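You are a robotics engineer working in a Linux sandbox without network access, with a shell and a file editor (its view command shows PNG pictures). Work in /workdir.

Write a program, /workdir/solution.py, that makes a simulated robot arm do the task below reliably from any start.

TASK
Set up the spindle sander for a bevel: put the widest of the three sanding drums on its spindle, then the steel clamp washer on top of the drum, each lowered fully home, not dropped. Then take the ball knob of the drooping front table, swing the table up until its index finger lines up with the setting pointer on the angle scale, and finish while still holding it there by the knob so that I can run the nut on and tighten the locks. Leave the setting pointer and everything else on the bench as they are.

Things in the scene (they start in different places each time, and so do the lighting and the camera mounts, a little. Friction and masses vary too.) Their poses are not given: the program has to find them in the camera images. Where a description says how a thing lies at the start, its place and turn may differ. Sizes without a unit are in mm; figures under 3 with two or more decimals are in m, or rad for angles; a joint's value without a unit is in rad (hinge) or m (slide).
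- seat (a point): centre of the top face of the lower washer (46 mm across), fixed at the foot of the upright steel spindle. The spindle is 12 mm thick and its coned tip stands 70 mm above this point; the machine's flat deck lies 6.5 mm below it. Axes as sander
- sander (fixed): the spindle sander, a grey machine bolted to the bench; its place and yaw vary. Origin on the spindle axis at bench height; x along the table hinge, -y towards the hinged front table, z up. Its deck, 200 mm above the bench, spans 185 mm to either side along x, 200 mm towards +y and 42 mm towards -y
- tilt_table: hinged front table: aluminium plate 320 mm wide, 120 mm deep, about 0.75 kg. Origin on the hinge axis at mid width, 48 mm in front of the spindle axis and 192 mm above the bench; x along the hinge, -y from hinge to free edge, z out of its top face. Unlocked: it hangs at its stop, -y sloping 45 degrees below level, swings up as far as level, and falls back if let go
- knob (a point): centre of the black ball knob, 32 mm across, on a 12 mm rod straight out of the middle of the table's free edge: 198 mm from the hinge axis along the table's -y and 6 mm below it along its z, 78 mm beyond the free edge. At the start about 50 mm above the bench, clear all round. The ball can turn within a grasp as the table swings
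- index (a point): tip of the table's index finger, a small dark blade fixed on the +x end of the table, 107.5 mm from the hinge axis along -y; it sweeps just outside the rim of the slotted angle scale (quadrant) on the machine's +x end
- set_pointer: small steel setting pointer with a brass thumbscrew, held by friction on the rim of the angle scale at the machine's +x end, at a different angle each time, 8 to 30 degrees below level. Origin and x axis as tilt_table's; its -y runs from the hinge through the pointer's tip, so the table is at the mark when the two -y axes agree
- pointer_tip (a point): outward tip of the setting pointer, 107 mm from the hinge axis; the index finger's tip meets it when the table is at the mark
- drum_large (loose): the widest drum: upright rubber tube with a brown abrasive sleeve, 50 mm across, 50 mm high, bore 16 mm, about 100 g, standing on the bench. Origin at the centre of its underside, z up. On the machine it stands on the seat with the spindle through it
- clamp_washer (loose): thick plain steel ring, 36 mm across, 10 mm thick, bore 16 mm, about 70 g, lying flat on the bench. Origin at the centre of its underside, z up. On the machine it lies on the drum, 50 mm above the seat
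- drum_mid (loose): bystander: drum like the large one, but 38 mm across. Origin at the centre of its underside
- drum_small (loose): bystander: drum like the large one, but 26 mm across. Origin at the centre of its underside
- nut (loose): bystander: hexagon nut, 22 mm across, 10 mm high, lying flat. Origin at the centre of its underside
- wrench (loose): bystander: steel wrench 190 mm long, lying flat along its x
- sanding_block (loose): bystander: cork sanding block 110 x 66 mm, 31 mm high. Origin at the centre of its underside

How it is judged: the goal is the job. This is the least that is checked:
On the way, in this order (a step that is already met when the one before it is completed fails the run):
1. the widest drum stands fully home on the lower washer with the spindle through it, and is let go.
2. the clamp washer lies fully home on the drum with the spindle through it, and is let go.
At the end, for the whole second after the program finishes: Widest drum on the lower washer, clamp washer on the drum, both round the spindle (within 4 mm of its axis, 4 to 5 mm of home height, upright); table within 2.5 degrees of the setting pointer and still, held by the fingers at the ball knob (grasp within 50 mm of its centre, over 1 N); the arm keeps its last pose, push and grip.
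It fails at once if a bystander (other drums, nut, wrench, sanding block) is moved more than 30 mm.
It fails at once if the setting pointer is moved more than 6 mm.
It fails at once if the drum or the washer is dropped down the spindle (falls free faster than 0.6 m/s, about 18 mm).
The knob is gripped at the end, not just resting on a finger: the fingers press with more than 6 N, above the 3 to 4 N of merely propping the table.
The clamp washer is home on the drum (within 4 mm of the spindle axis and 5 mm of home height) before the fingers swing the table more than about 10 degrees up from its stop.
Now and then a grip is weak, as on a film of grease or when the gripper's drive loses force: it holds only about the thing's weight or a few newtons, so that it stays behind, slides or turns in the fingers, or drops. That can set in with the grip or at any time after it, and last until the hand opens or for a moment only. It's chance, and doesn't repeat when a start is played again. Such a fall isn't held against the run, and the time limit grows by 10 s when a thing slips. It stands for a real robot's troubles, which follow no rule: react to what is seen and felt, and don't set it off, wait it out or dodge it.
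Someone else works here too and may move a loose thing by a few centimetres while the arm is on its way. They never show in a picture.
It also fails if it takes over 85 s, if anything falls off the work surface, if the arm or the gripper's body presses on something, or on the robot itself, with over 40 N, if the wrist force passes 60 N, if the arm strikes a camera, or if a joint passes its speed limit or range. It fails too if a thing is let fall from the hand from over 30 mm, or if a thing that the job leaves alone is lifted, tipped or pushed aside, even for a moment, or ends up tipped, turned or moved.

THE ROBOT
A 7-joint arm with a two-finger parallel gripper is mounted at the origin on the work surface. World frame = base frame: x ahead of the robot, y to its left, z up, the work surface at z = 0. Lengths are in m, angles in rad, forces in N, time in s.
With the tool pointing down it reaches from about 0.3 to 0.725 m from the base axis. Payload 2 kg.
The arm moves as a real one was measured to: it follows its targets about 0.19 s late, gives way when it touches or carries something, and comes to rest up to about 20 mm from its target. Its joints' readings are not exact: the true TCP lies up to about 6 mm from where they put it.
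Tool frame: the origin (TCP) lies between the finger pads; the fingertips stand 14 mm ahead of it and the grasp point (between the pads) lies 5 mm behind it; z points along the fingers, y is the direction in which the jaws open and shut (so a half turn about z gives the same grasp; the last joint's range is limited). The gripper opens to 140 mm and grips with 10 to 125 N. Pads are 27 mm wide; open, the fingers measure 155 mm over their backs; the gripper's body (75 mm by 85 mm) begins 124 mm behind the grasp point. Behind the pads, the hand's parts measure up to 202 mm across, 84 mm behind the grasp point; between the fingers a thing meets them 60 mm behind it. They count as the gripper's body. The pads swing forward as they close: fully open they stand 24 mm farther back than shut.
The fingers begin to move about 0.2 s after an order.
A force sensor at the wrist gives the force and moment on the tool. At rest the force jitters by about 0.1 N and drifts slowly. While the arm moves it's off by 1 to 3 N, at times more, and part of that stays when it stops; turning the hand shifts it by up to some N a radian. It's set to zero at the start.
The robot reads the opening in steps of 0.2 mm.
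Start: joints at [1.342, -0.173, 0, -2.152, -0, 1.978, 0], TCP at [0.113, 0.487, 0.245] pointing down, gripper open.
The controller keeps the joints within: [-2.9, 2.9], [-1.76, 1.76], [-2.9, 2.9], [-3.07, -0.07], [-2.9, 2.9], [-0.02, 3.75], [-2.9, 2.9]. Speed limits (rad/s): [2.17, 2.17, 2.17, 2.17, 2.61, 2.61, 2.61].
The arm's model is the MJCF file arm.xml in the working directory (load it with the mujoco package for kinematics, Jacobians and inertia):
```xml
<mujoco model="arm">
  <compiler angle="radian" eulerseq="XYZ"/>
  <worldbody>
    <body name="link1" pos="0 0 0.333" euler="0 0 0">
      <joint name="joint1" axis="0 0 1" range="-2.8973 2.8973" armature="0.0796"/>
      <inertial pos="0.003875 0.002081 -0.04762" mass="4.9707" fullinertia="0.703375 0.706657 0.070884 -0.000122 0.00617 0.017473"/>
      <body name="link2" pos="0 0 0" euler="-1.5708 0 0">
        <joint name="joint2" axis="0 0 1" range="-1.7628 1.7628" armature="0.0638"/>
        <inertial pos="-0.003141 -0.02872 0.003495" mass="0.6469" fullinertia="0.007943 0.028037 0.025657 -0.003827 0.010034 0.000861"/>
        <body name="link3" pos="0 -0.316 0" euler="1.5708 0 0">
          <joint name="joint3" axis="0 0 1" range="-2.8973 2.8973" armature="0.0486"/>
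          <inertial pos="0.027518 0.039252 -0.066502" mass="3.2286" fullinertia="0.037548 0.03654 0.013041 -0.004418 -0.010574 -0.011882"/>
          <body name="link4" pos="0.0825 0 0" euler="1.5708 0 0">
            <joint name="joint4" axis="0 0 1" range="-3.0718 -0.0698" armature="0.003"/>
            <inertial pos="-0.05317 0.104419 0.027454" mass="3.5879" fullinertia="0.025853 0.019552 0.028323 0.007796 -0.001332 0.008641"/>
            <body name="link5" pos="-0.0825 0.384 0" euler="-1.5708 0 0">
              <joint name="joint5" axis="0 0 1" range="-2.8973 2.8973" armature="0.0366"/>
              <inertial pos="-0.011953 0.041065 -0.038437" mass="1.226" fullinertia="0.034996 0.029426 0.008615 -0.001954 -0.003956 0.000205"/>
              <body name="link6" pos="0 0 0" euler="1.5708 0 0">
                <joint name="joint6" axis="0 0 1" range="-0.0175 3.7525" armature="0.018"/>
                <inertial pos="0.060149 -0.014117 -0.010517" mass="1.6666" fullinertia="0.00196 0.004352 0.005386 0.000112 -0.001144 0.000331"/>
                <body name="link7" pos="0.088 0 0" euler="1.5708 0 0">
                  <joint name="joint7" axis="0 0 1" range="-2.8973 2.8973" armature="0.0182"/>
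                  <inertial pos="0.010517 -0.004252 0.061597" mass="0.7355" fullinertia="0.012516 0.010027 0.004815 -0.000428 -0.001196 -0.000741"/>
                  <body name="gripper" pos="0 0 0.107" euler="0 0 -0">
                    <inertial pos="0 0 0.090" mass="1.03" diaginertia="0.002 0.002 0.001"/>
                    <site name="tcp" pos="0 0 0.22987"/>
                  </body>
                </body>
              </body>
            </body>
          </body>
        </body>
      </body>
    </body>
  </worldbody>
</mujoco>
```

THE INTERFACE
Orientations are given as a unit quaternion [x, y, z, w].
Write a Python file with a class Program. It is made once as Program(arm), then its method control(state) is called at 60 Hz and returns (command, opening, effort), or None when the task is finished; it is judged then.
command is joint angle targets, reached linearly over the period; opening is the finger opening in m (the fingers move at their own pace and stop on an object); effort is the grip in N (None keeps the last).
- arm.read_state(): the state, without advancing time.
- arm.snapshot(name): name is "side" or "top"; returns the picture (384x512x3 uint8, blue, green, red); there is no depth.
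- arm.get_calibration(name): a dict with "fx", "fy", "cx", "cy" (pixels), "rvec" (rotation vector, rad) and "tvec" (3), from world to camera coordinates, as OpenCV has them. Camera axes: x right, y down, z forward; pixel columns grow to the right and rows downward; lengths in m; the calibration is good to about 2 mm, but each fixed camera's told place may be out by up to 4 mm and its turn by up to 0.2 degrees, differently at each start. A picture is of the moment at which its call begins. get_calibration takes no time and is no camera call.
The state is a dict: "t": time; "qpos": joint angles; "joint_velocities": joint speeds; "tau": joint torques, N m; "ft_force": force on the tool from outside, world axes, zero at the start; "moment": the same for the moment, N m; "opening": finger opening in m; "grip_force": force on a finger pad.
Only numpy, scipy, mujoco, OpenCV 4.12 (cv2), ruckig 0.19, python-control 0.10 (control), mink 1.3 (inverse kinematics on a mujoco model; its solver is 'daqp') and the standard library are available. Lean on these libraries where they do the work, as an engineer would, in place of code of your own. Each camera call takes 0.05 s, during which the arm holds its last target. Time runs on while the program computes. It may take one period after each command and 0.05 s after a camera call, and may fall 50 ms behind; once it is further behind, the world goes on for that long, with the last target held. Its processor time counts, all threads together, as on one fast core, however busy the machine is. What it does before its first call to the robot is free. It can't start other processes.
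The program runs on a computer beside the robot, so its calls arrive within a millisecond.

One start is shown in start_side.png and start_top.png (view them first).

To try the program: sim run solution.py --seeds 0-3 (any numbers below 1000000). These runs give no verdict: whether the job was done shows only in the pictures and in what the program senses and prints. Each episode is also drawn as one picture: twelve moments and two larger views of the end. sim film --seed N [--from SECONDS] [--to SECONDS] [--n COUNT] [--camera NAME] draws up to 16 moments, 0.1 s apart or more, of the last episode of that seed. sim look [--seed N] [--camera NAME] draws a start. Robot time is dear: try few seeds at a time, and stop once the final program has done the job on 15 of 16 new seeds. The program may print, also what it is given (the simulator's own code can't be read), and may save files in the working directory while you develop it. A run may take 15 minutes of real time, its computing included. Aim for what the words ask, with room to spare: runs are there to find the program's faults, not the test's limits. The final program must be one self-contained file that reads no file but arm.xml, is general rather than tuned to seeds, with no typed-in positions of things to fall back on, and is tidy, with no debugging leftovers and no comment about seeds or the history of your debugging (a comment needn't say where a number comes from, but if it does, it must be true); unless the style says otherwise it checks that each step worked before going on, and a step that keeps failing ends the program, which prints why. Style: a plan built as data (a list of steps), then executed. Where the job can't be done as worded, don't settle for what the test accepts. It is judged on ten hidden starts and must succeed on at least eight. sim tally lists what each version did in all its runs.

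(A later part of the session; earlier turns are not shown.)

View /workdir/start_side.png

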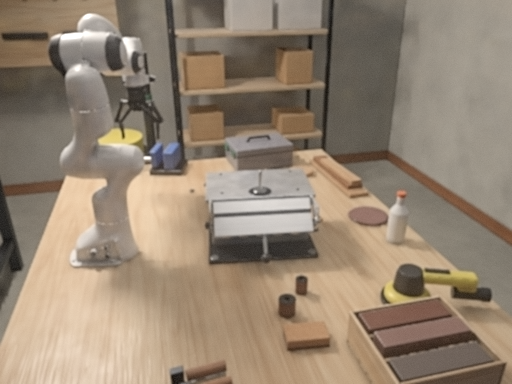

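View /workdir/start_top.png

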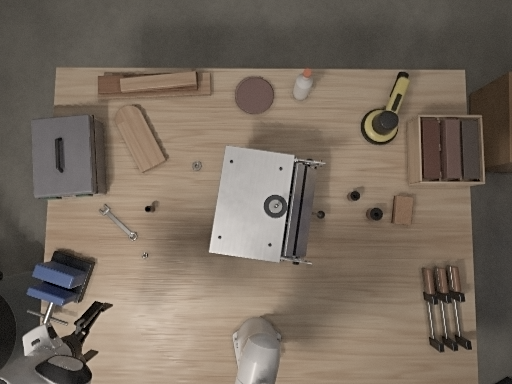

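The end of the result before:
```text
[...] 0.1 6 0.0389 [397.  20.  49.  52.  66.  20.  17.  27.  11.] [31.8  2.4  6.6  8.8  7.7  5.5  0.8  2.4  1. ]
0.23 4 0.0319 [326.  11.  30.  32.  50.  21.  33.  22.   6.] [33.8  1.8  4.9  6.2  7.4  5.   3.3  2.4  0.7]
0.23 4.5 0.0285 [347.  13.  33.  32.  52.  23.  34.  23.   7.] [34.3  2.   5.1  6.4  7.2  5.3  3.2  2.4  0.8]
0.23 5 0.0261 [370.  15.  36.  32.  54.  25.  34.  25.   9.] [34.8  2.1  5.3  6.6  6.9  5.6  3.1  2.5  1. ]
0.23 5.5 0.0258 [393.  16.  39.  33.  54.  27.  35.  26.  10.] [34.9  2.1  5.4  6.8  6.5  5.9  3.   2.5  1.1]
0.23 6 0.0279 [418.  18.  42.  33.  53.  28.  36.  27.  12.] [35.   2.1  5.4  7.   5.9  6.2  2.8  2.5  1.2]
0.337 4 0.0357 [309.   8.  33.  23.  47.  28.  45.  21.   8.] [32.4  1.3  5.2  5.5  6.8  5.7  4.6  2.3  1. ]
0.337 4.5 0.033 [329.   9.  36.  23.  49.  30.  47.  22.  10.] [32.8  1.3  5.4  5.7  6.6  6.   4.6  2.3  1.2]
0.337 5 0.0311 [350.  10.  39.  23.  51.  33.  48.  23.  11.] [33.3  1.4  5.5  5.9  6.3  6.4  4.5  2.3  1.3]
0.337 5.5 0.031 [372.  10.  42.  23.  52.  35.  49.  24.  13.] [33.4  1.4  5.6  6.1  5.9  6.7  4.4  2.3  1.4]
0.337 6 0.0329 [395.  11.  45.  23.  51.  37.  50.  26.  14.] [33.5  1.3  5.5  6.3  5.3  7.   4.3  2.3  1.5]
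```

```bash
cd /workdir; cat > ls.py <<'E'
import numpy as np, mujoco, pickle
from collections import deque
from t1 import fk,ik,Ro
KQ=np.array([40,30,50,25,35,25,10.]);DQ=np.array([4,6,5,5,3,2,1.]);KX=np.array([400]*3+[15]*3);DX=np.array([37]*3+[2]*3)
FR=np.array([.93,.93,.8,.95,.83,.75,.53])
class Plant:
    def __init__(s,q,fr,b):
        s.m=mujoco.MjModel.from_xml_path('arm.xml');s.m.opt.timestep=1/600;s.m.dof_frictionloss[:]=fr;s.m.opt.gravity[:]=0;s.m.dof_solimp[:,:2]=.9999;s.m.dof_solref[:,0]=.004
        s.d=mujoco.MjData(s.m);s.d.qpos[:]=q;s.b=b;s.buf=deque([q.copy()]*48);s.c=q.copy();mujoco.mj_forward(s.m,s.d);s.J=np.zeros((6,7))
    def step(s,c):
        m,d=s.m,s.d;mujoco.mj_jacBody(m,d,s.J[:3],s.J[3:],8);J=s.J;K=J.T*KX@J+np.diag(KQ);D=J.T*DX@J+np.diag(DQ)
        for i in range(10):
            s.buf.append(s.c+(c-s.c)*(i+1)/10);d.qfrc_applied[:]=K@(s.buf.popleft()-d.qpos)-D@d.qvel+s.b+d.qfrc_bias;mujoco.mj_step(m,d)
        s.c=c.copy();return d.qpos.copy(),d.qvel.copy()
M_=mujoco.MjModel.from_xml_path('arm.xml');D_=mujoco.MjData(M_)
class Servo:
    def __init__(s,q,al,lam,v0,ki,kp,dith,per=6,kd=0):
        s.__dict__.update(locals());s.h=deque([q.copy()]*8,8);s.I=np.zeros(7);s.n=0
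    def __call__(s,r,q,qd):
        h=s.h;h.append(r.copy());v=(h[-1]-h[-2])*60;a=(h[-1]-2*h[-2]+h[-3])*3600;e=h[-7]-q;ev=(h[-6]-h[-8])*30-qd
        D_.qpos[:]=r;mujoco.mj_forward(M_,D_);J=np.zeros((6,7));mujoco.mj_jacBody(M_,D_,J[:3],J[3:],8);K=J.T*KX@J+np.diag(KQ);D=J.T*DX@J+np.diag(DQ)
        Ma=np.zeros(7);mujoco.mj_mulM(M_,D_,Ma,a);s.n+=1
        s.I+=s.ki*(K@e)/60
        ep=e+s.kd*ev
        sl=np.clip((v+s.lam*ep)/s.v0,-1,1)
        u=D@v+Ma+FR*(s.al*sl+s.dith*np.sin(2*np.pi*s.n/s.per)*(1-abs(np.clip(v/.05,-1,1))))+s.I
        return r+np.linalg.solve(K,u)+s.kp*ep
def traj():
    q=ik(ik(np.array([0,.1,0,-1.8,0,1.9,0.]),np.array([.5,0,.33]),np.diag([1,-1,-1.])),np.array([.5,0,.33]),np.diag([1,-1,-1.]));Q=[q];tag=[0]
    for dp,T,W,g in(([0,-.35,0],1.3,.3,0),([0,0,-.25],1.2,.4,0),([0,0,-.05],1,.3,1),([0,0,.3],1.1,0,0),([0,.35,0],1.3,.4,0),([0,0,-.05],.7,.3,1),([.015,0,0],1,.1,1),([-.004,0,0],.3,.3,1),([0,.015,0],1,.1,1),([0,0,.02],.5,.3,1),([0,0,-.07],2,.5,1)):
        p0,R,_=fk(q);n=int(T*60)
        for i in range(1,n+1):
            u=i/n;u=u**3*(10-15*u+6*u*u);q=ik(q,p0+u*np.array(dp),R);Q.append(q);tag.append(g)
        Q+=[q]*int(W*60);tag+=[g]*int(W*60)
    return np.array(Q),np.array(tag)
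Q,tag=traj();PQ=np.array([fk(q)[0] for q in Q])
def ev(par,seed,per=6):
    r=np.random.default_rng(seed);pl=Plant(Q[0],FR*r.uniform(.85,1.15,7),r.normal(0,1,7)*[.2,.5,.3,.4,.1,.1,.05]);sv=Servo(Q[0],*par[:6],per=per,kd=par[6]);q,v=Q[0],np.zeros(7);o=[]
    for x in Q: o.append(fk(q)[0]);q,v=pl.step(sv(x,q,v))
    return (np.array(o)[6:]-PQ[:-6])*1e3
if __name__=='__main__':
    import matplotlib;matplotlib.use('Agg');import matplotlib.pyplot as P
    ps=[(0,0,1,3,0,0,0),(.8,3,.01,3,0,0,0),(.8,5,.01,3,.3,0,.08),(.7,5,.01,3,.5,.3,.08),(.5,5,.02,3,.5,.6,.08),(.9,0,.01,3,.5,.5,.08),(.3,5,.02,3,.5,1,.08)]
    f,a=P.subplots(len(ps),1,figsize=(15,15))
    for p,x in zip(ps,a):
        E=[ev(p,k) for k in range(3)];print(p,[np.sqrt((e[tag[:-6]==1]**2).sum(1).mean()).round(2) for e in E]);x.plot(E[0]);x.set_ylim(-4,4);x.grid()
    P.tight_layout();P.savefig('pics/a.png',dpi=80)
E
time python ls.py
```

View /workdir/pics/a.png

```text
(0, 0, 1, 3, 0, 0, 0) [np.float64(2.88), np.float64(3.24), np.float64(2.83)]
(0.8, 3, 0.01, 3, 0, 0, 0) [np.float64(1.28), np.float64(1.8), np.float64(1.34)]
(0.8, 5, 0.01, 3, 0.3, 0, 0.08) [np.float64(1.03), np.float64(1.34), np.float64(1.0)]
(0.7, 5, 0.01, 3, 0.5, 0.3, 0.08) [np.float64(0.97), np.float64(1.39), np.float64(0.96)]
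(0.5, 5, 0.02, 3, 0.5, 0.6, 0.08) [np.float64(1.41), np.float64(1.8), np.float64(1.41)]
(0.9, 0, 0.01, 3, 0.5, 0.5, 0.08) [np.float64(0.97), np.float64(1.79), np.float64(0.91)]
(0.3, 5, 0.02, 3, 0.5, 1, 0.08) [np.float64(1.76), np.float64(1.96), np.float64(1.74)]

real	0m11.046s
user	0m11.571s
sys	0m0.187s
```

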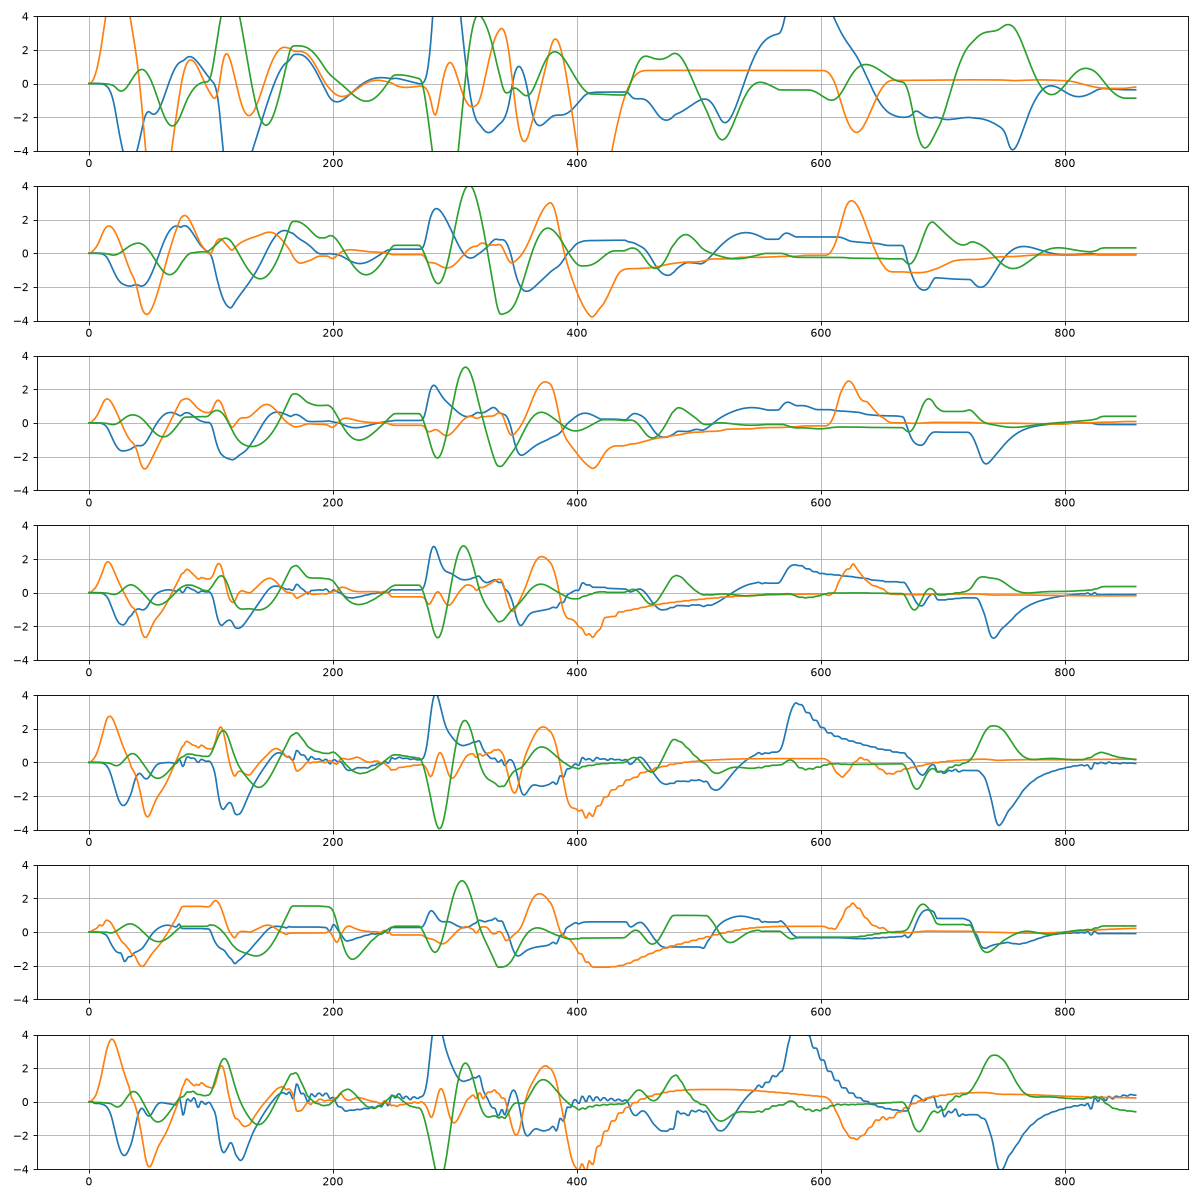

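```bash
cd /workdir; sed -i 's/q.copy()\]\*48/q.copy()]*44/; s/e=h\[-7\]-q/e=.5*(h[-7]+h[-6])-q/; s/ev=(h\[-6\]-h\[-8\])\*30/ev=(h[-6]-h[-7])*60/;s/v=(h\[-1\]-h\[-2\])\*60;a=\(.*\)\*3600;/a=\1*3600;v=(h[-1]-h[-2])*60+a\/120;/' ls.py; cat > o.py <<'E'
from ls import *
from multiprocessing import Pool
def cost(x):
    p=(x[0],x[1],x[2],x[3],x[4],0,x[5]);c=0
    for k in range(3):
        e=ev(p,k);PQ2=PQ; e=e+((PQ[:-6]-.5*(PQ[:-6]+PQ[1:-5]))*1e3)
        c+=np.sqrt((e[tag[:-6]==1]**2).sum(1).mean())+.2*np.sqrt((e**2).sum(1).mean())+10*np.diff(e,2,axis=0).std()
    return c/3
mu=np.log([.85,5,.01,3,.4,.08]);sd=np.array([.12,.5,.6,.5,.5,.5]);r=np.random.default_rng(0)
with Pool(4) as P:
    for it in range(8):
        X=mu+sd*r.normal(size=(24,6));c=np.array(P.map(cost,np.exp(X)));b=X[np.argsort(c)[:6]];mu=b.mean(0);sd=.5*sd+.5*b.std(0);print(np.sort(c)[:3].round(2),np.exp(mu).round(3))
E
OMP_NUM_THREADS=1 OPENBLAS_NUM_THREADS=1 python o.py
```

```text
[0.94 1.05 1.06] [0.939 8.616 0.009 1.911 0.395 0.082]
[0.83 0.84 0.86] [9.380e-01 9.354e+00 5.000e-03 2.072e+00 3.930e-01 8.000e-02]
[0.78 0.79 0.79] [9.700e-01 9.519e+00 4.000e-03 2.120e+00 4.930e-01 8.500e-02]
[0.72 0.73 0.74] [9.600e-01 1.018e+01 5.000e-03 2.150e+00 6.160e-01 7.200e-02]
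[0.7  0.71 0.71] [9.5500e-01 1.0242e+01 4.0000e-03 2.3130e+00 7.3800e-01 7.1000e-02]
[0.68 0.69 0.69] [9.540e-01 9.858e+00 5.000e-03 2.217e+00 8.260e-01 7.000e-02]
[0.68 0.68 0.68] [9.4700e-01 1.0227e+01 4.0000e-03 2.3140e+00 8.7100e-01 7.0000e-02]
[0.66 0.66 0.67] [9.4900e-01 1.1217e+01 4.0000e-03 2.5730e+00 9.3300e-01 7.3000e-02]
```

```bash
cd /workdir; cat > p5.py <<'E'
from p3 import *
A=[]
for k in(7,23,4,14,15,17,19,25,24,20,10,21):
    d=load(k);im=np.mean(d['top'][:2],0).astype('f4');cam=Cam(d['top_cal'])
    a=samp(im,cam.px(grid(np.arange(.68,.3,-.0015),np.arange(.6,-.6,-.0015),0)));a=(a*170/np.median(a[...,2])).clip(0,255).astype('u1');cv2.putText(a,str(k),(10,20),0,.6,(255,0,0),2);A.append(a)
cv2.imwrite('pics/a.png',np.vstack([np.hstack(A[i:i+2]) for i in range(0,len(A),2)]))
E
python p5.py
```

View /workdir/pics/a.png

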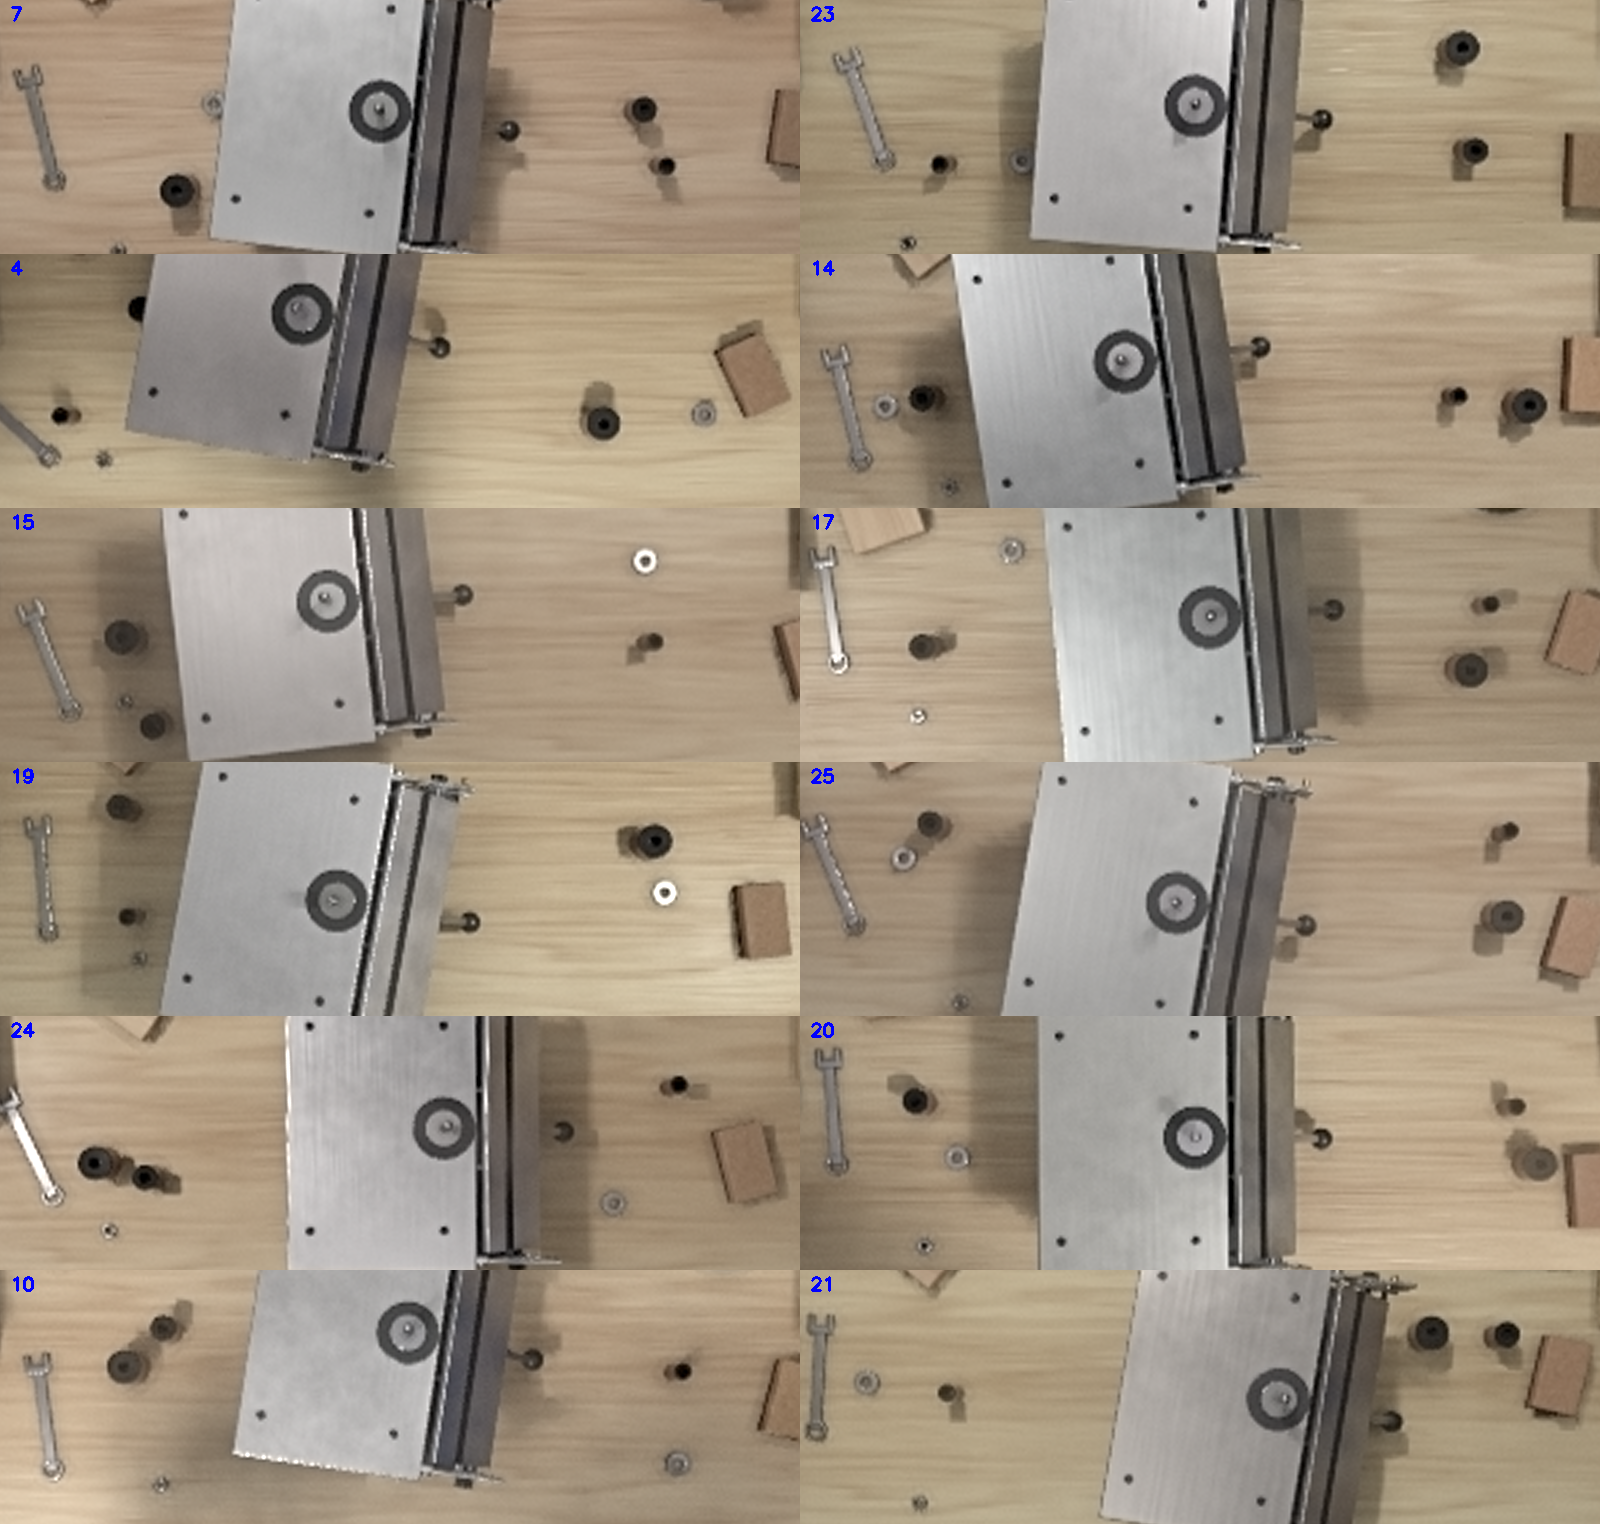

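```bash
cd /workdir; mkdir -p src; cat > src/a_head.py <<'E'
"""Set up a spindle sander for a bevel: drum and washer on the spindle, table held at the pointer.

The job is the list PLAN at the end of this file. The fixed cameras find things to a few
millimetres; the wrist force sensor does the rest by touching the bench and the spindle.
Lengths are in m, angles in rad, forces in N.
"""
from collections import deque
from dataclasses import dataclass

import cv2
import mujoco
import numpy as np
from scipy.optimize import least_squares
from scipy.spatial.transform import Rotation

cv2.setNumThreads(1)

DT = 1 / 60
UP = np.array([0.0, 0.0, 1.0])

# The sander, in its own frame.
DECK_Z, DECK_HALF, DECK_BACK, DECK_FRONT = 0.200, 0.185, 0.200, -0.042
SEAT_Z = DECK_Z + 0.0065
TIP_Z, SPINDLE_RADIUS = SEAT_Z + 0.070, 0.006
HINGE = np.array([0.0, -0.048, 0.192])
STOP_ANGLE = np.radians(45)
KNOB, KNOB_RADIUS = np.array([0.0, -0.198, -0.006]), 0.016     # in the table's frame
# Details measured in the camera pictures.
THROAT_RADIUS = 0.040                   # dark ring in the deck round the spindle
DECK_BEVEL = 0.002
TABLE_FACE, SLOT_Y = 0.008, -0.051      # the table's top face and the dark slot along it


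@dataclass(frozen=True)
class Part:
    name: str
    radius: float
    height: float
    home_z: float       # height of its underside on the machine
    tip_z: float        # height of the fingertips above its underside when gripped
    touch_z: float      # height of its underside while it feels for the spindle


DRUM = Part("drum", 0.025, 0.050, SEAT_Z, 0.027, TIP_Z - 0.019)
WASHER = Part("washer", 0.018, 0.010, SEAT_Z + 0.050, 0.002, SEAT_Z + 0.056)
DRUM_RADII = (0.025, 0.019, 0.013)


class StepFailed(Exception):
    """A step did not have its intended result."""


def turn(axis, angle):
    return Rotation.from_rotvec(angle * np.eye(3)["xyz".index(axis)]).as_matrix()


def compass(count):
    """Horizontal unit vectors, evenly spread."""
    a = np.arange(count) * 2 * np.pi / count
    return np.c_[np.cos(a), np.sin(a), np.zeros(count)]


def grid(xs, ys, zs):
    return np.stack(np.meshgrid(xs, ys, zs, indexing="ij"), -1).reshape(-1, 3)


def spread(reach, step):
    return np.arange(-reach, reach + step / 2, step)


E
cat > src/b_vision.py <<'E'
# ---------------------------------------------------------------- vision

class Camera:
    def __init__(self, calibration):
        self.rotation = cv2.Rodrigues(np.asarray(calibration["rvec"], float))[0]
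        self.shift = np.asarray(calibration["tvec"], float).ravel()
        self.focal = np.array([calibration["fx"], calibration["fy"]])
        self.centre = np.array([calibration["cx"], calibration["cy"]])
        self.position = -self.rotation.T @ self.shift

    def project(self, points):
        local = points @ self.rotation.T + self.shift
        return local[..., :2] / local[..., 2:] * self.focal + self.centre

    def sample(self, image, points, mode=cv2.INTER_LINEAR):
        """The image's values where the world points appear."""
        pixels = self.project(points).astype(np.float32).reshape(-1, 2)
        count = len(pixels)
        rows = np.resize(pixels, (-(-count // 512), 512, 2))
        values = cv2.remap(image, rows, None, mode, borderMode=cv2.BORDER_REPLICATE)
        values = values.reshape(-1, *image.shape[2:])[:count]
        return values.reshape(points.shape[:-1] + image.shape[2:])

    def cover(self, shape, solids):
        """Mask that is 1 wherever one of the convex solids (sets of points) appears."""
        mask = np.zeros(shape[:2], np.uint8)
        for points in solids:
            hull = cv2.convexHull(np.round(self.project(points) * 16).astype(np.int32))
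            cv2.fillConvexPoly(mask, hull, 1, shift=4)
        return mask


class Sander:
    """The machine's pose as the top camera sees it."""

    def __init__(self, x, y, yaw):
        self.origin, self.yaw, self.axes = np.array([x, y, 0.0]), yaw, turn("z", yaw)

    def world(self, points):
        return np.asarray(points) @ self.axes.T + self.origin

    def local(self, points):
        return (points - self.origin) @ self.axes

    def on_table(self, points, angle=STOP_ANGLE):
        """World position of points of the table when it slopes `angle` below level."""
        return self.world(np.asarray(points) @ turn("x", angle).T + HINGE)

    def deck(self):
        return self.world(grid([-DECK_HALF, DECK_HALF], [DECK_FRONT, DECK_BACK], [DECK_Z]))

    def front(self):
        """Convex hulls of the table, the two angle scales and the knob with its rod."""
        table = self.on_table(grid([-0.17, 0.17], [0.02, -0.122], [-0.015, 0.01]))
        scales = [self.world(grid([0.16 * s, 0.2 * s], [DECK_FRONT, -0.16], [0.1, 0.2]))
                  for s in (-1, 1)]
        knob = self.on_table(grid([-0.017, 0.017], [-0.12, -0.215], [-0.023, 0.011]))
        return [table, *scales, knob]

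    def clearance(self, points):
        """Distance of world points from the machine."""
        def from_box(p, low, high):
            return np.linalg.norm(np.maximum(np.maximum(low - p, p - high), 0), axis=-1)

        p = self.local(points)
        t = (p - HINGE) @ turn("x", STOP_ANGLE)
        p = np.concatenate([abs(p[..., :1]), p[..., 1:]], -1)
        return np.min([from_box(p, [0, -0.06, 0], [DECK_HALF, DECK_BACK, DECK_Z]),
                       from_box(p, [0, -0.13, 0], [0.19, DECK_BACK, 0.015]),
                       from_box(p, [0.16, -0.158, 0.1], [0.2, 0, DECK_Z]),
                       from_box(p, [0, -0.006, 0], [0.006, 0.006, TIP_Z]),
                       from_box(t, [-0.17, -0.12, -0.02], [0.17, 0, 0.01]),
                       from_box(t, [-0.006, -0.19, -0.012], [0.006, 0, 0]),
                       np.linalg.norm(t - KNOB, axis=-1) - KNOB_RADIUS], axis=0)


def lightness(image):
    return np.log(image.mean(2) + 12)


def peaks(score, count, gap):
    """Indices of the highest local maxima of a map."""
    top = np.argwhere(score == cv2.dilate(score, np.ones((gap, gap))))
    return top[np.argsort(-score[tuple(top.T)])[:count]]


def ring_kernel(inner, outer, cell):
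    u = np.arange(-int(outer / cell), int(outer / cell) + 1) * cell
    r = np.hypot(*np.meshgrid(u, u))
    ring = ((r >= inner) & (r <= outer)).astype(np.float32)
    return ring / ring.sum()


def find_sander(camera, image):
    """Find the dark ring round the spindle, then turn and fit the deck's outline."""
    light, cell = lightness(image), 0.003
    xs, ys = np.arange(0.25, 0.8, cell), np.arange(-0.45, 0.45, cell)
    points = grid(xs, ys, [DECK_Z]).reshape(len(xs), len(ys), 3)
    plan = camera.sample(light, points)
    inside, ring, outside = (cv2.filter2D(plan, -1, ring_kernel(a, b, cell))
                             for a, b in ((0.008, 0.021), (0.026, 0.038), (0.043, 0.055)))
    starts = points[tuple(peaks(np.minimum(inside, outside) - ring, 8, 7).T)]
    centres = (starts[:, None] + grid(spread(0.009, 0.0015), spread(0.009, 0.0015), [0])).reshape(-1, 3)
    at = [camera.sample(light, centres[:, None] + r * compass(32)) for r in (0.018, 0.028, 0.036, 0.044)]
    score = np.clip(at[0] - at[1], -0.3, 0.3).mean(1) + 2 * np.clip(at[3] - at[2], -0.3, 0.3).mean(1)
    if score.max() < 0.45:
        raise StepFailed("the sander's spindle is not in the top picture")
    x, y, _ = centres[score.argmax()]

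    half, back = DECK_HALF - DECK_BEVEL, DECK_BACK - DECK_BEVEL
    along, arc = np.linspace(-0.03, 0.19, 40), compass(60)[compass(60)[:, 1] > -0.7]
    outline = np.vstack([grid([-half, half], along, [DECK_Z]),
                         grid(np.linspace(-0.17, 0.17, 50), [back], [DECK_Z]),
                         THROAT_RADIUS * arc + DECK_Z * UP])
    normals = np.vstack([np.repeat([[-1, 0, 0], [1, 0, 0], [0, 1, 0]], [40, 40, 50], 0), arc])

    def profiles(pose, steps):
        across = outline[:, None] + normals[:, None] * steps[:, None]
        return camera.sample(image, Sander(*pose).world(across), cv2.INTER_CUBIC)

    def contrast(yaw):
        step = np.diff(profiles((x, y, yaw), np.array([-0.005, 0.005])), axis=1)
        return np.minimum(np.linalg.norm(step, axis=2), 30).mean()

    pose = np.array([x, y, max(np.radians(np.arange(-90, 90, 1.0)), key=contrast)])
    for reach in (0.008, 0.005, 0.005):
        steps = spread(reach, 0.0005)
        smooth = cv2.GaussianBlur(profiles(pose, steps), (9, 1), 1.5)
        offset = steps[np.linalg.norm(np.gradient(smooth, axis=1), axis=2).argmax(1)]
        edge = Sander(*pose).world(outline + normals * offset[:, None])
        pose = least_squares(lambda p: ((Sander(*p).local(edge) - outline) * normals).sum(1) * 1000,
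                             pose, loss="soft_l1", f_scale=0.5).x
    return Sander(*pose)


class TopView:
    """One look from above: the loose things on the bench, or on the deck."""

    CELL = 0.003

    def __init__(self, camera, image, sander, arm_solids, level=0.0):
        self.camera, self.sander, self.level = camera, sander, level
        self.light = lightness(image)
        warmth = np.log((image[..., 2] + 12) / (image[..., 0] + 12))
        self.xs, self.ys = np.arange(0.15, 0.83, self.CELL), np.arange(-0.66, 0.66, self.CELL)
        self.points = grid(self.xs, self.ys, [level]).reshape(len(self.xs), len(self.ys), 3)
        hidden = camera.cover(image.shape, [sander.deck(), *sander.front()])
        wood = np.median(camera.sample(warmth, self.points)[camera.sample(hidden, self.points) == 0])
        if level:
            throat = sander.world(0.042 * compass(24) + DECK_Z * UP)
            hidden = 1 - camera.cover(image.shape, [sander.deck()]) + camera.cover(image.shape, [throat])
        self.arm_mask = camera.cover(image.shape, arm_solids)
        self.clear = ((hidden | self.arm_mask) == 0).astype(np.float32)
        self.grey = np.clip(1 - warmth / wood, -0.5, 1.0)       # 0 on wood, near 1 on steel and rubber
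        self.drums = self.find_drums()

    def candidates(self, feature, height, inner, outer, count):
        """Places within reach where a disc of the feature stands out from its surroundings."""
        raised = self.points + height * UP
        plan, clear = (self.camera.sample(a, raised) for a in (feature, self.clear))
        means = []
        for kernel in (ring_kernel(*inner, self.CELL), ring_kernel(*outer, self.CELL)):
            share = cv2.filter2D(clear, -1, kernel)
            means.append(np.where(share > 0.2, cv2.filter2D(plan * clear, -1, kernel) / (share + 1e-6), np.nan))
        reach = np.linalg.norm(self.points[..., :2], axis=2)
        score = np.nan_to_num(means[0] - means[1]) * ((reach > 0.28) & (reach < 0.8))
        return self.points[tuple(peaks(score.astype(np.float32), count, 9).T)]

    def best_fit(self, start, rate):
        """Centre near `start` that the rating function likes best, and its rating."""
        for reach, step in ((0.012, 0.002), (0.002, 0.0005)):
            centres = start + grid(spread(reach, step), spread(reach, step), [0])
            score = rate(centres[:, None])
            start = centres[score.argmax()]
        return start, score.max()

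    def round_mean(self, votes, *rims):
        """Mean vote round a rim, over the part that shows; a rim mostly hidden counts for less."""
        seen = np.all([self.camera.sample(self.clear, rim) > 0.99 for rim in rims], axis=0)
        return (votes * seen).sum(1) / np.maximum(seen.sum(1) + 0.1 * (~seen).sum(1), 0.4 * seen.shape[1])

    def rate_drum(self, centres, radius):
        out = compass(32)
        towards = self.camera.position - centres[0, 0]
        wall_shows = out @ towards > 0
        rim = centres + radius * out + np.outer(~wall_shows, DRUM.height * UP)
        inner, outer = rim - 0.003 * out, rim + 0.003 * out
        step = self.camera.sample(self.light, outer) - self.camera.sample(self.light, inner)
        top = centres + DRUM.height * UP + (radius - 0.003) * out
        rubber = self.camera.sample(self.light, outer + 0.002 * out) - self.camera.sample(self.light, top)
        votes = np.tanh(np.minimum(step, rubber) / 0.4) * np.where(wall_shows, 0.7, 1.3)
        return self.round_mean(votes, inner, outer)

    def find_drums(self):
        """(rating, radius, foot) of each thing that looks like a standing drum, best first."""
        found = []
        for start in self.candidates(-self.light, DRUM.height, (0, 0.017), (0.03, 0.04), 10):
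            fits = [(*self.best_fit(start, lambda c: self.rate_drum(c, r)), r) for r in DRUM_RADII]
            foot, rating, radius = max(fits, key=lambda fit: fit[1])
            if rating > 0.35:
                found.append((rating, radius, foot))
        return sorted(found, key=lambda drum: -drum[0])

    def rate_washer(self, centres):
        out, top = compass(32), centres + WASHER.height * UP
        bore, face, lip, beyond, around = (top + r * out for r in (0.004, 0.012, 0.0155, 0.0215, 0.025))
        grey = [self.camera.sample(self.grey, p) for p in (face, lip, around)]
        light = [self.camera.sample(self.light, p) for p in (bore, face, lip, beyond, around)]
        steel = np.clip((np.minimum(grey[0], grey[1]) - grey[2]) / 0.4, -1, 1)
        edges = np.tanh(abs(light[2] - light[3]) / 0.2) + np.tanh(abs(light[1] - light[0]) / 0.2)
        too_dark = np.clip((light[4] - light[1] - 0.35) / 0.2, 0, 1.5)
        uneven = np.tanh(abs(light[1] - np.median(light[1], axis=1, keepdims=True)) / 0.3)
        return self.round_mean((0.3 * edges - too_dark - 0.5 * uneven) + (0.3 * edges if self.level else steel),
                               face, around)

    def find(self, part):
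        """(rating, foot) of each thing that looks like the part, best first."""
        if part is DRUM:
            return [(rating, foot) for rating, radius, foot in self.drums if radius == DRUM.radius]
        starts = self.candidates(self.grey, WASHER.height, (0.008, 0.018), (0.022, 0.032), 14)
        fits = [self.best_fit(start, self.rate_washer)[::-1] for start in starts]
        return sorted(fits, key=lambda fit: -fit[0])


E
cat > e1.py <<'E'
import pickle,time,sys,glob
exec(open('src/a_head.py').read()+open('src/b_vision.py').read())
A=[];S={}
for k in sorted(int(f[6:-4]) for f in glob.glob('data/g*.pkl')):
    d=pickle.load(open(f'data/g{k}.pkl','rb'));im=np.mean(d['top'][:3],0).astype('f4');cam=Camera(d['top_cal']);t0=time.time()
    s=find_sander(cam,im);t1=time.time();v=TopView(cam,im,s,[]);w=v.find(WASHER);t2=time.time();S[k]=(*s.origin[:2],s.yaw)
    print(k,s.origin[:2].round(4),'%.1f %.2f %.2f'%(np.degrees(s.yaw),t1-t0,t2-t1),'D',' '.join('%d:%.2f'%(r*2000,a) for a,r,f in v.drums),'W',' '.join('%.2f'%a for a,f in w[:3]),s.local(w[0][1]).round(3)[:2],[s.local(f).round(3)[:2] for a,f in v.find(DRUM)[:1]])
    o=cv2.resize(im,None,fx=2,fy=2).astype('u1')
    for a,r,f in v.drums: cv2.polylines(o,[(cam.project(f+.05*UP+(r+.005)*compass(20))*2+.5).round().astype('i4')],1,{.025:(0,0,255),.019:(0,255,0),.013:(255,255,0)}[r])
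    cv2.polylines(o,[(cam.project(w[0][1]+.01*UP+.023*compass(20))*2+.5).round().astype('i4')],1,(255,0,0))
    A.append(cv2.resize(o[260:560,200:860],None,fx=.7,fy=.7,interpolation=cv2.INTER_AREA))
pickle.dump(S,open('data/S.pk','wb'))
A=A[-28:]
cv2.imwrite('pics/a.png',np.vstack([np.hstack(A[i:i+4]) for i in range(0,len(A),4)]))
E
OMP_NUM_THREADS=1 python e1.py
```

View /workdir/pics/a.png

```text
0 [0.5799 0.0638] -10.9 0.20 0.43 D 26:0.89 38:0.87 26:0.86 26:0.41 26:0.40 38:0.39 W 1.54 0.83 0.75 [-0.282  0.272] []
1 [ 0.53   -0.0708] 4.3 0.17 0.48 D 38:0.93 26:0.91 26:0.88 26:0.43 26:0.38 38:0.38 W 1.06 0.83 0.62 [-0.069 -0.274] []
2 [ 0.4978 -0.0852] -9.8 0.13 0.41 D 26:0.95 26:0.88 38:0.86 26:0.53 26:0.49 26:0.47 38:0.46 W 1.23 1.09 0.90 [0.027 0.373] []
3 [ 0.483  -0.0901] 2.4 0.18 0.45 D 26:0.90 26:0.89 50:0.87 26:0.50 26:0.42 26:0.41 26:0.38 W 1.17 1.06 0.76 [0.022 0.563] [array([-0.078, -0.19 ])]
4 [0.5665 0.1233] -9.9 0.14 0.46 D 26:1.18 26:0.93 38:0.87 50:0.58 38:0.49 26:0.43 26:0.39 26:0.36 38:0.35 W 0.90 0.82 0.80 [-0.027 -0.593] [array([ 0.031, -0.16 ])]
5 [0.524  0.0085] -5.1 0.13 0.42 D 26:0.95 26:0.91 50:0.89 26:0.52 26:0.43 26:0.38 26:0.36 W 0.86 0.78 0.75 [-0.016  0.33 ] [array([-0.017,  0.322])]
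6 [ 0.5263 -0.0163] -2.5 0.13 0.42 D 26:0.84 50:0.81 26:0.81 26:0.52 26:0.44 26:0.41 W 1.06 0.98 0.68 [ 0.058 -0.3  ] [array([-0.149,  0.469])]
7 [0.502  0.0247] -6.2 0.14 0.42 D 26:0.94 38:0.92 26:0.90 26:0.52 26:0.50 26:0.42 26:0.42 26:0.39 26:0.39 W 0.83 0.65 0.61 [-0.005  0.254] []
8 [0.466  0.0174] 6.6 0.15 0.44 D 26:0.93 38:0.92 26:0.90 26:0.73 26:0.61 26:0.50 26:0.49 26:0.39 26:0.36 W 1.29 0.98 0.88 [-0.032 -0.522] []
9 [ 0.4889 -0.082 ] 5.9 0.13 0.40 D 26:0.90 38:0.87 26:0.84 26:0.49 26:0.47 26:0.44 38:0.37 W 1.01 0.94 0.75 [-0.107 -0.238] []
10 [ 0.569  -0.0099] -7.9 0.14 0.44 D 26:0.89 50:0.80 26:0.78 26:0.45 38:0.38 W 1.10 0.84 0.83 [-0.092  0.412] [array([-0.092,  0.4  ])]
11 [ 0.5076 -0.0346] -10.6 0.13 0.40 D 26:0.96 26:0.86 38:0.84 26:0.81 26:0.44 26:0.44 38:0.42 W 1.05 0.76 0.75 [ 0.008 -0.446] []
12 [0.5423 0.1103] -7.3 0.13 0.39 D 26:0.94 50:0.91 38:0.90 26:0.82 26:0.57 26:0.55 26:0.52 26:0.46 38:0.44 26:0.36 W 1.21 0.83 0.61 [-0.05   0.353] [array([-0.192,  0.343])]
13 [0.4843 0.0207] -5.4 0.13 0.41 D 26:0.84 38:0.79 38:0.77 38:0.41 W 1.28 0.97 0.88 [-0.06  -0.419] []
14 [0.5113 0.0962] 8.3 0.14 0.40 D 26:0.90 38:0.86 50:0.85 38:0.58 26:0.56 26:0.52 26:0.51 26:0.38 W 1.28 1.16 0.94 [-0.004  0.378] [array([-0.14 , -0.556])]
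15 [0.5256 0.0934] 6.4 0.13 0.42 D 26:0.84 26:0.75 50:0.68 26:0.44 38:0.43 38:0.35 W 1.55 0.88 0.86 [ 0.023 -0.463] [array([-0.007,  0.311])]
16 [0.5294 0.0112] 5.2 0.14 0.41 D 26:0.89 26:0.86 50:0.83 26:0.61 26:0.61 26:0.55 26:0.54 26:0.48 26:0.47 W 1.10 1.00 0.81 [-0.071  0.378] [array([0.07 , 0.408])]
17 [ 0.5105 -0.0085] 5.1 0.12 0.36 D 38:0.83 26:0.83 50:0.79 26:0.44 26:0.40 W 1.00 0.86 0.79 [-0.108 -0.385] [array([-0.105, -0.373])]
18 [ 0.5551 -0.0888] -4.3 0.12 0.36 D 26:0.94 38:0.91 26:0.89 38:0.48 26:0.42 38:0.37 W 1.05 0.75 0.62 [-0.088  0.384] []
19 [0.4724 0.0798] -9.9 0.13 0.42 D 50:0.86 26:0.80 38:0.79 26:0.50 26:0.49 26:0.47 26:0.46 26:0.35 W 1.56 0.71 0.66 [ 0.093 -0.464] [array([ 0.161, -0.426])]
20 [0.4941 0.0105] 0.6 0.14 0.39 D 26:0.94 26:0.81 26:0.71 50:0.69 38:0.49 50:0.36 26:0.36 W 1.21 0.73 0.65 [-0.023  0.352] [array([-0.04 , -0.499])]
21 [ 0.484  -0.0951] -9.4 0.12 0.39 D 38:0.90 38:0.86 26:0.80 26:0.43 26:0.42 26:0.38 W 1.04 0.96 0.53 [ 0.139 -0.229] []
22 [ 0.5659 -0.0238] 3.4 0.13 0.37 D 26:0.91 38:0.90 26:0.90 26:0.50 26:0.41 26:0.40 W 0.94 0.70 0.66 [-0.059 -0.324] []
23 [0.5125 0.0081] -4.1 0.10 0.33 D 26:0.90 26:0.88 50:0.86 38:0.66 26:0.51 26:0.44 26:0.39 26:0.38 W 1.17 0.95 0.73 [-0.09   0.249] [array([ 0.118, -0.378])]
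24 [ 0.5044 -0.0506] 0.3 0.13 0.38 D 26:0.91 50:0.87 26:0.86 38:0.54 26:0.39 26:0.39 38:0.38 26:0.38 W 0.96 0.92 0.80 [-0.042  0.503] [array([-0.042,  0.492])]
25 [0.4654 0.0279] -9.5 0.12 0.40 D 26:0.84 50:0.78 38:0.78 38:0.55 26:0.42 26:0.38 W 1.29 0.91 0.79 [0.001 0.42 ] [array([ 0.06 , -0.467])]
26 [ 0.4554 -0.0791] 5.1 0.12 0.40 D 26:0.90 26:0.88 38:0.84 38:0.43 26:0.40 50:0.40 38:0.39 26:0.36 W 1.19 0.78 0.74 [ 0.05  -0.214] [array([ 0.028, -0.171])]
27 [ 0.5258 -0.0062] -4.1 0.10 0.29 D 50:0.94 26:0.92 38:0.87 26:0.47 50:0.46 26:0.46 26:0.44 26:0.44 W 1.14 1.07 0.84 [-0.004 -0.289] [array([-0.001,  0.258])]
```

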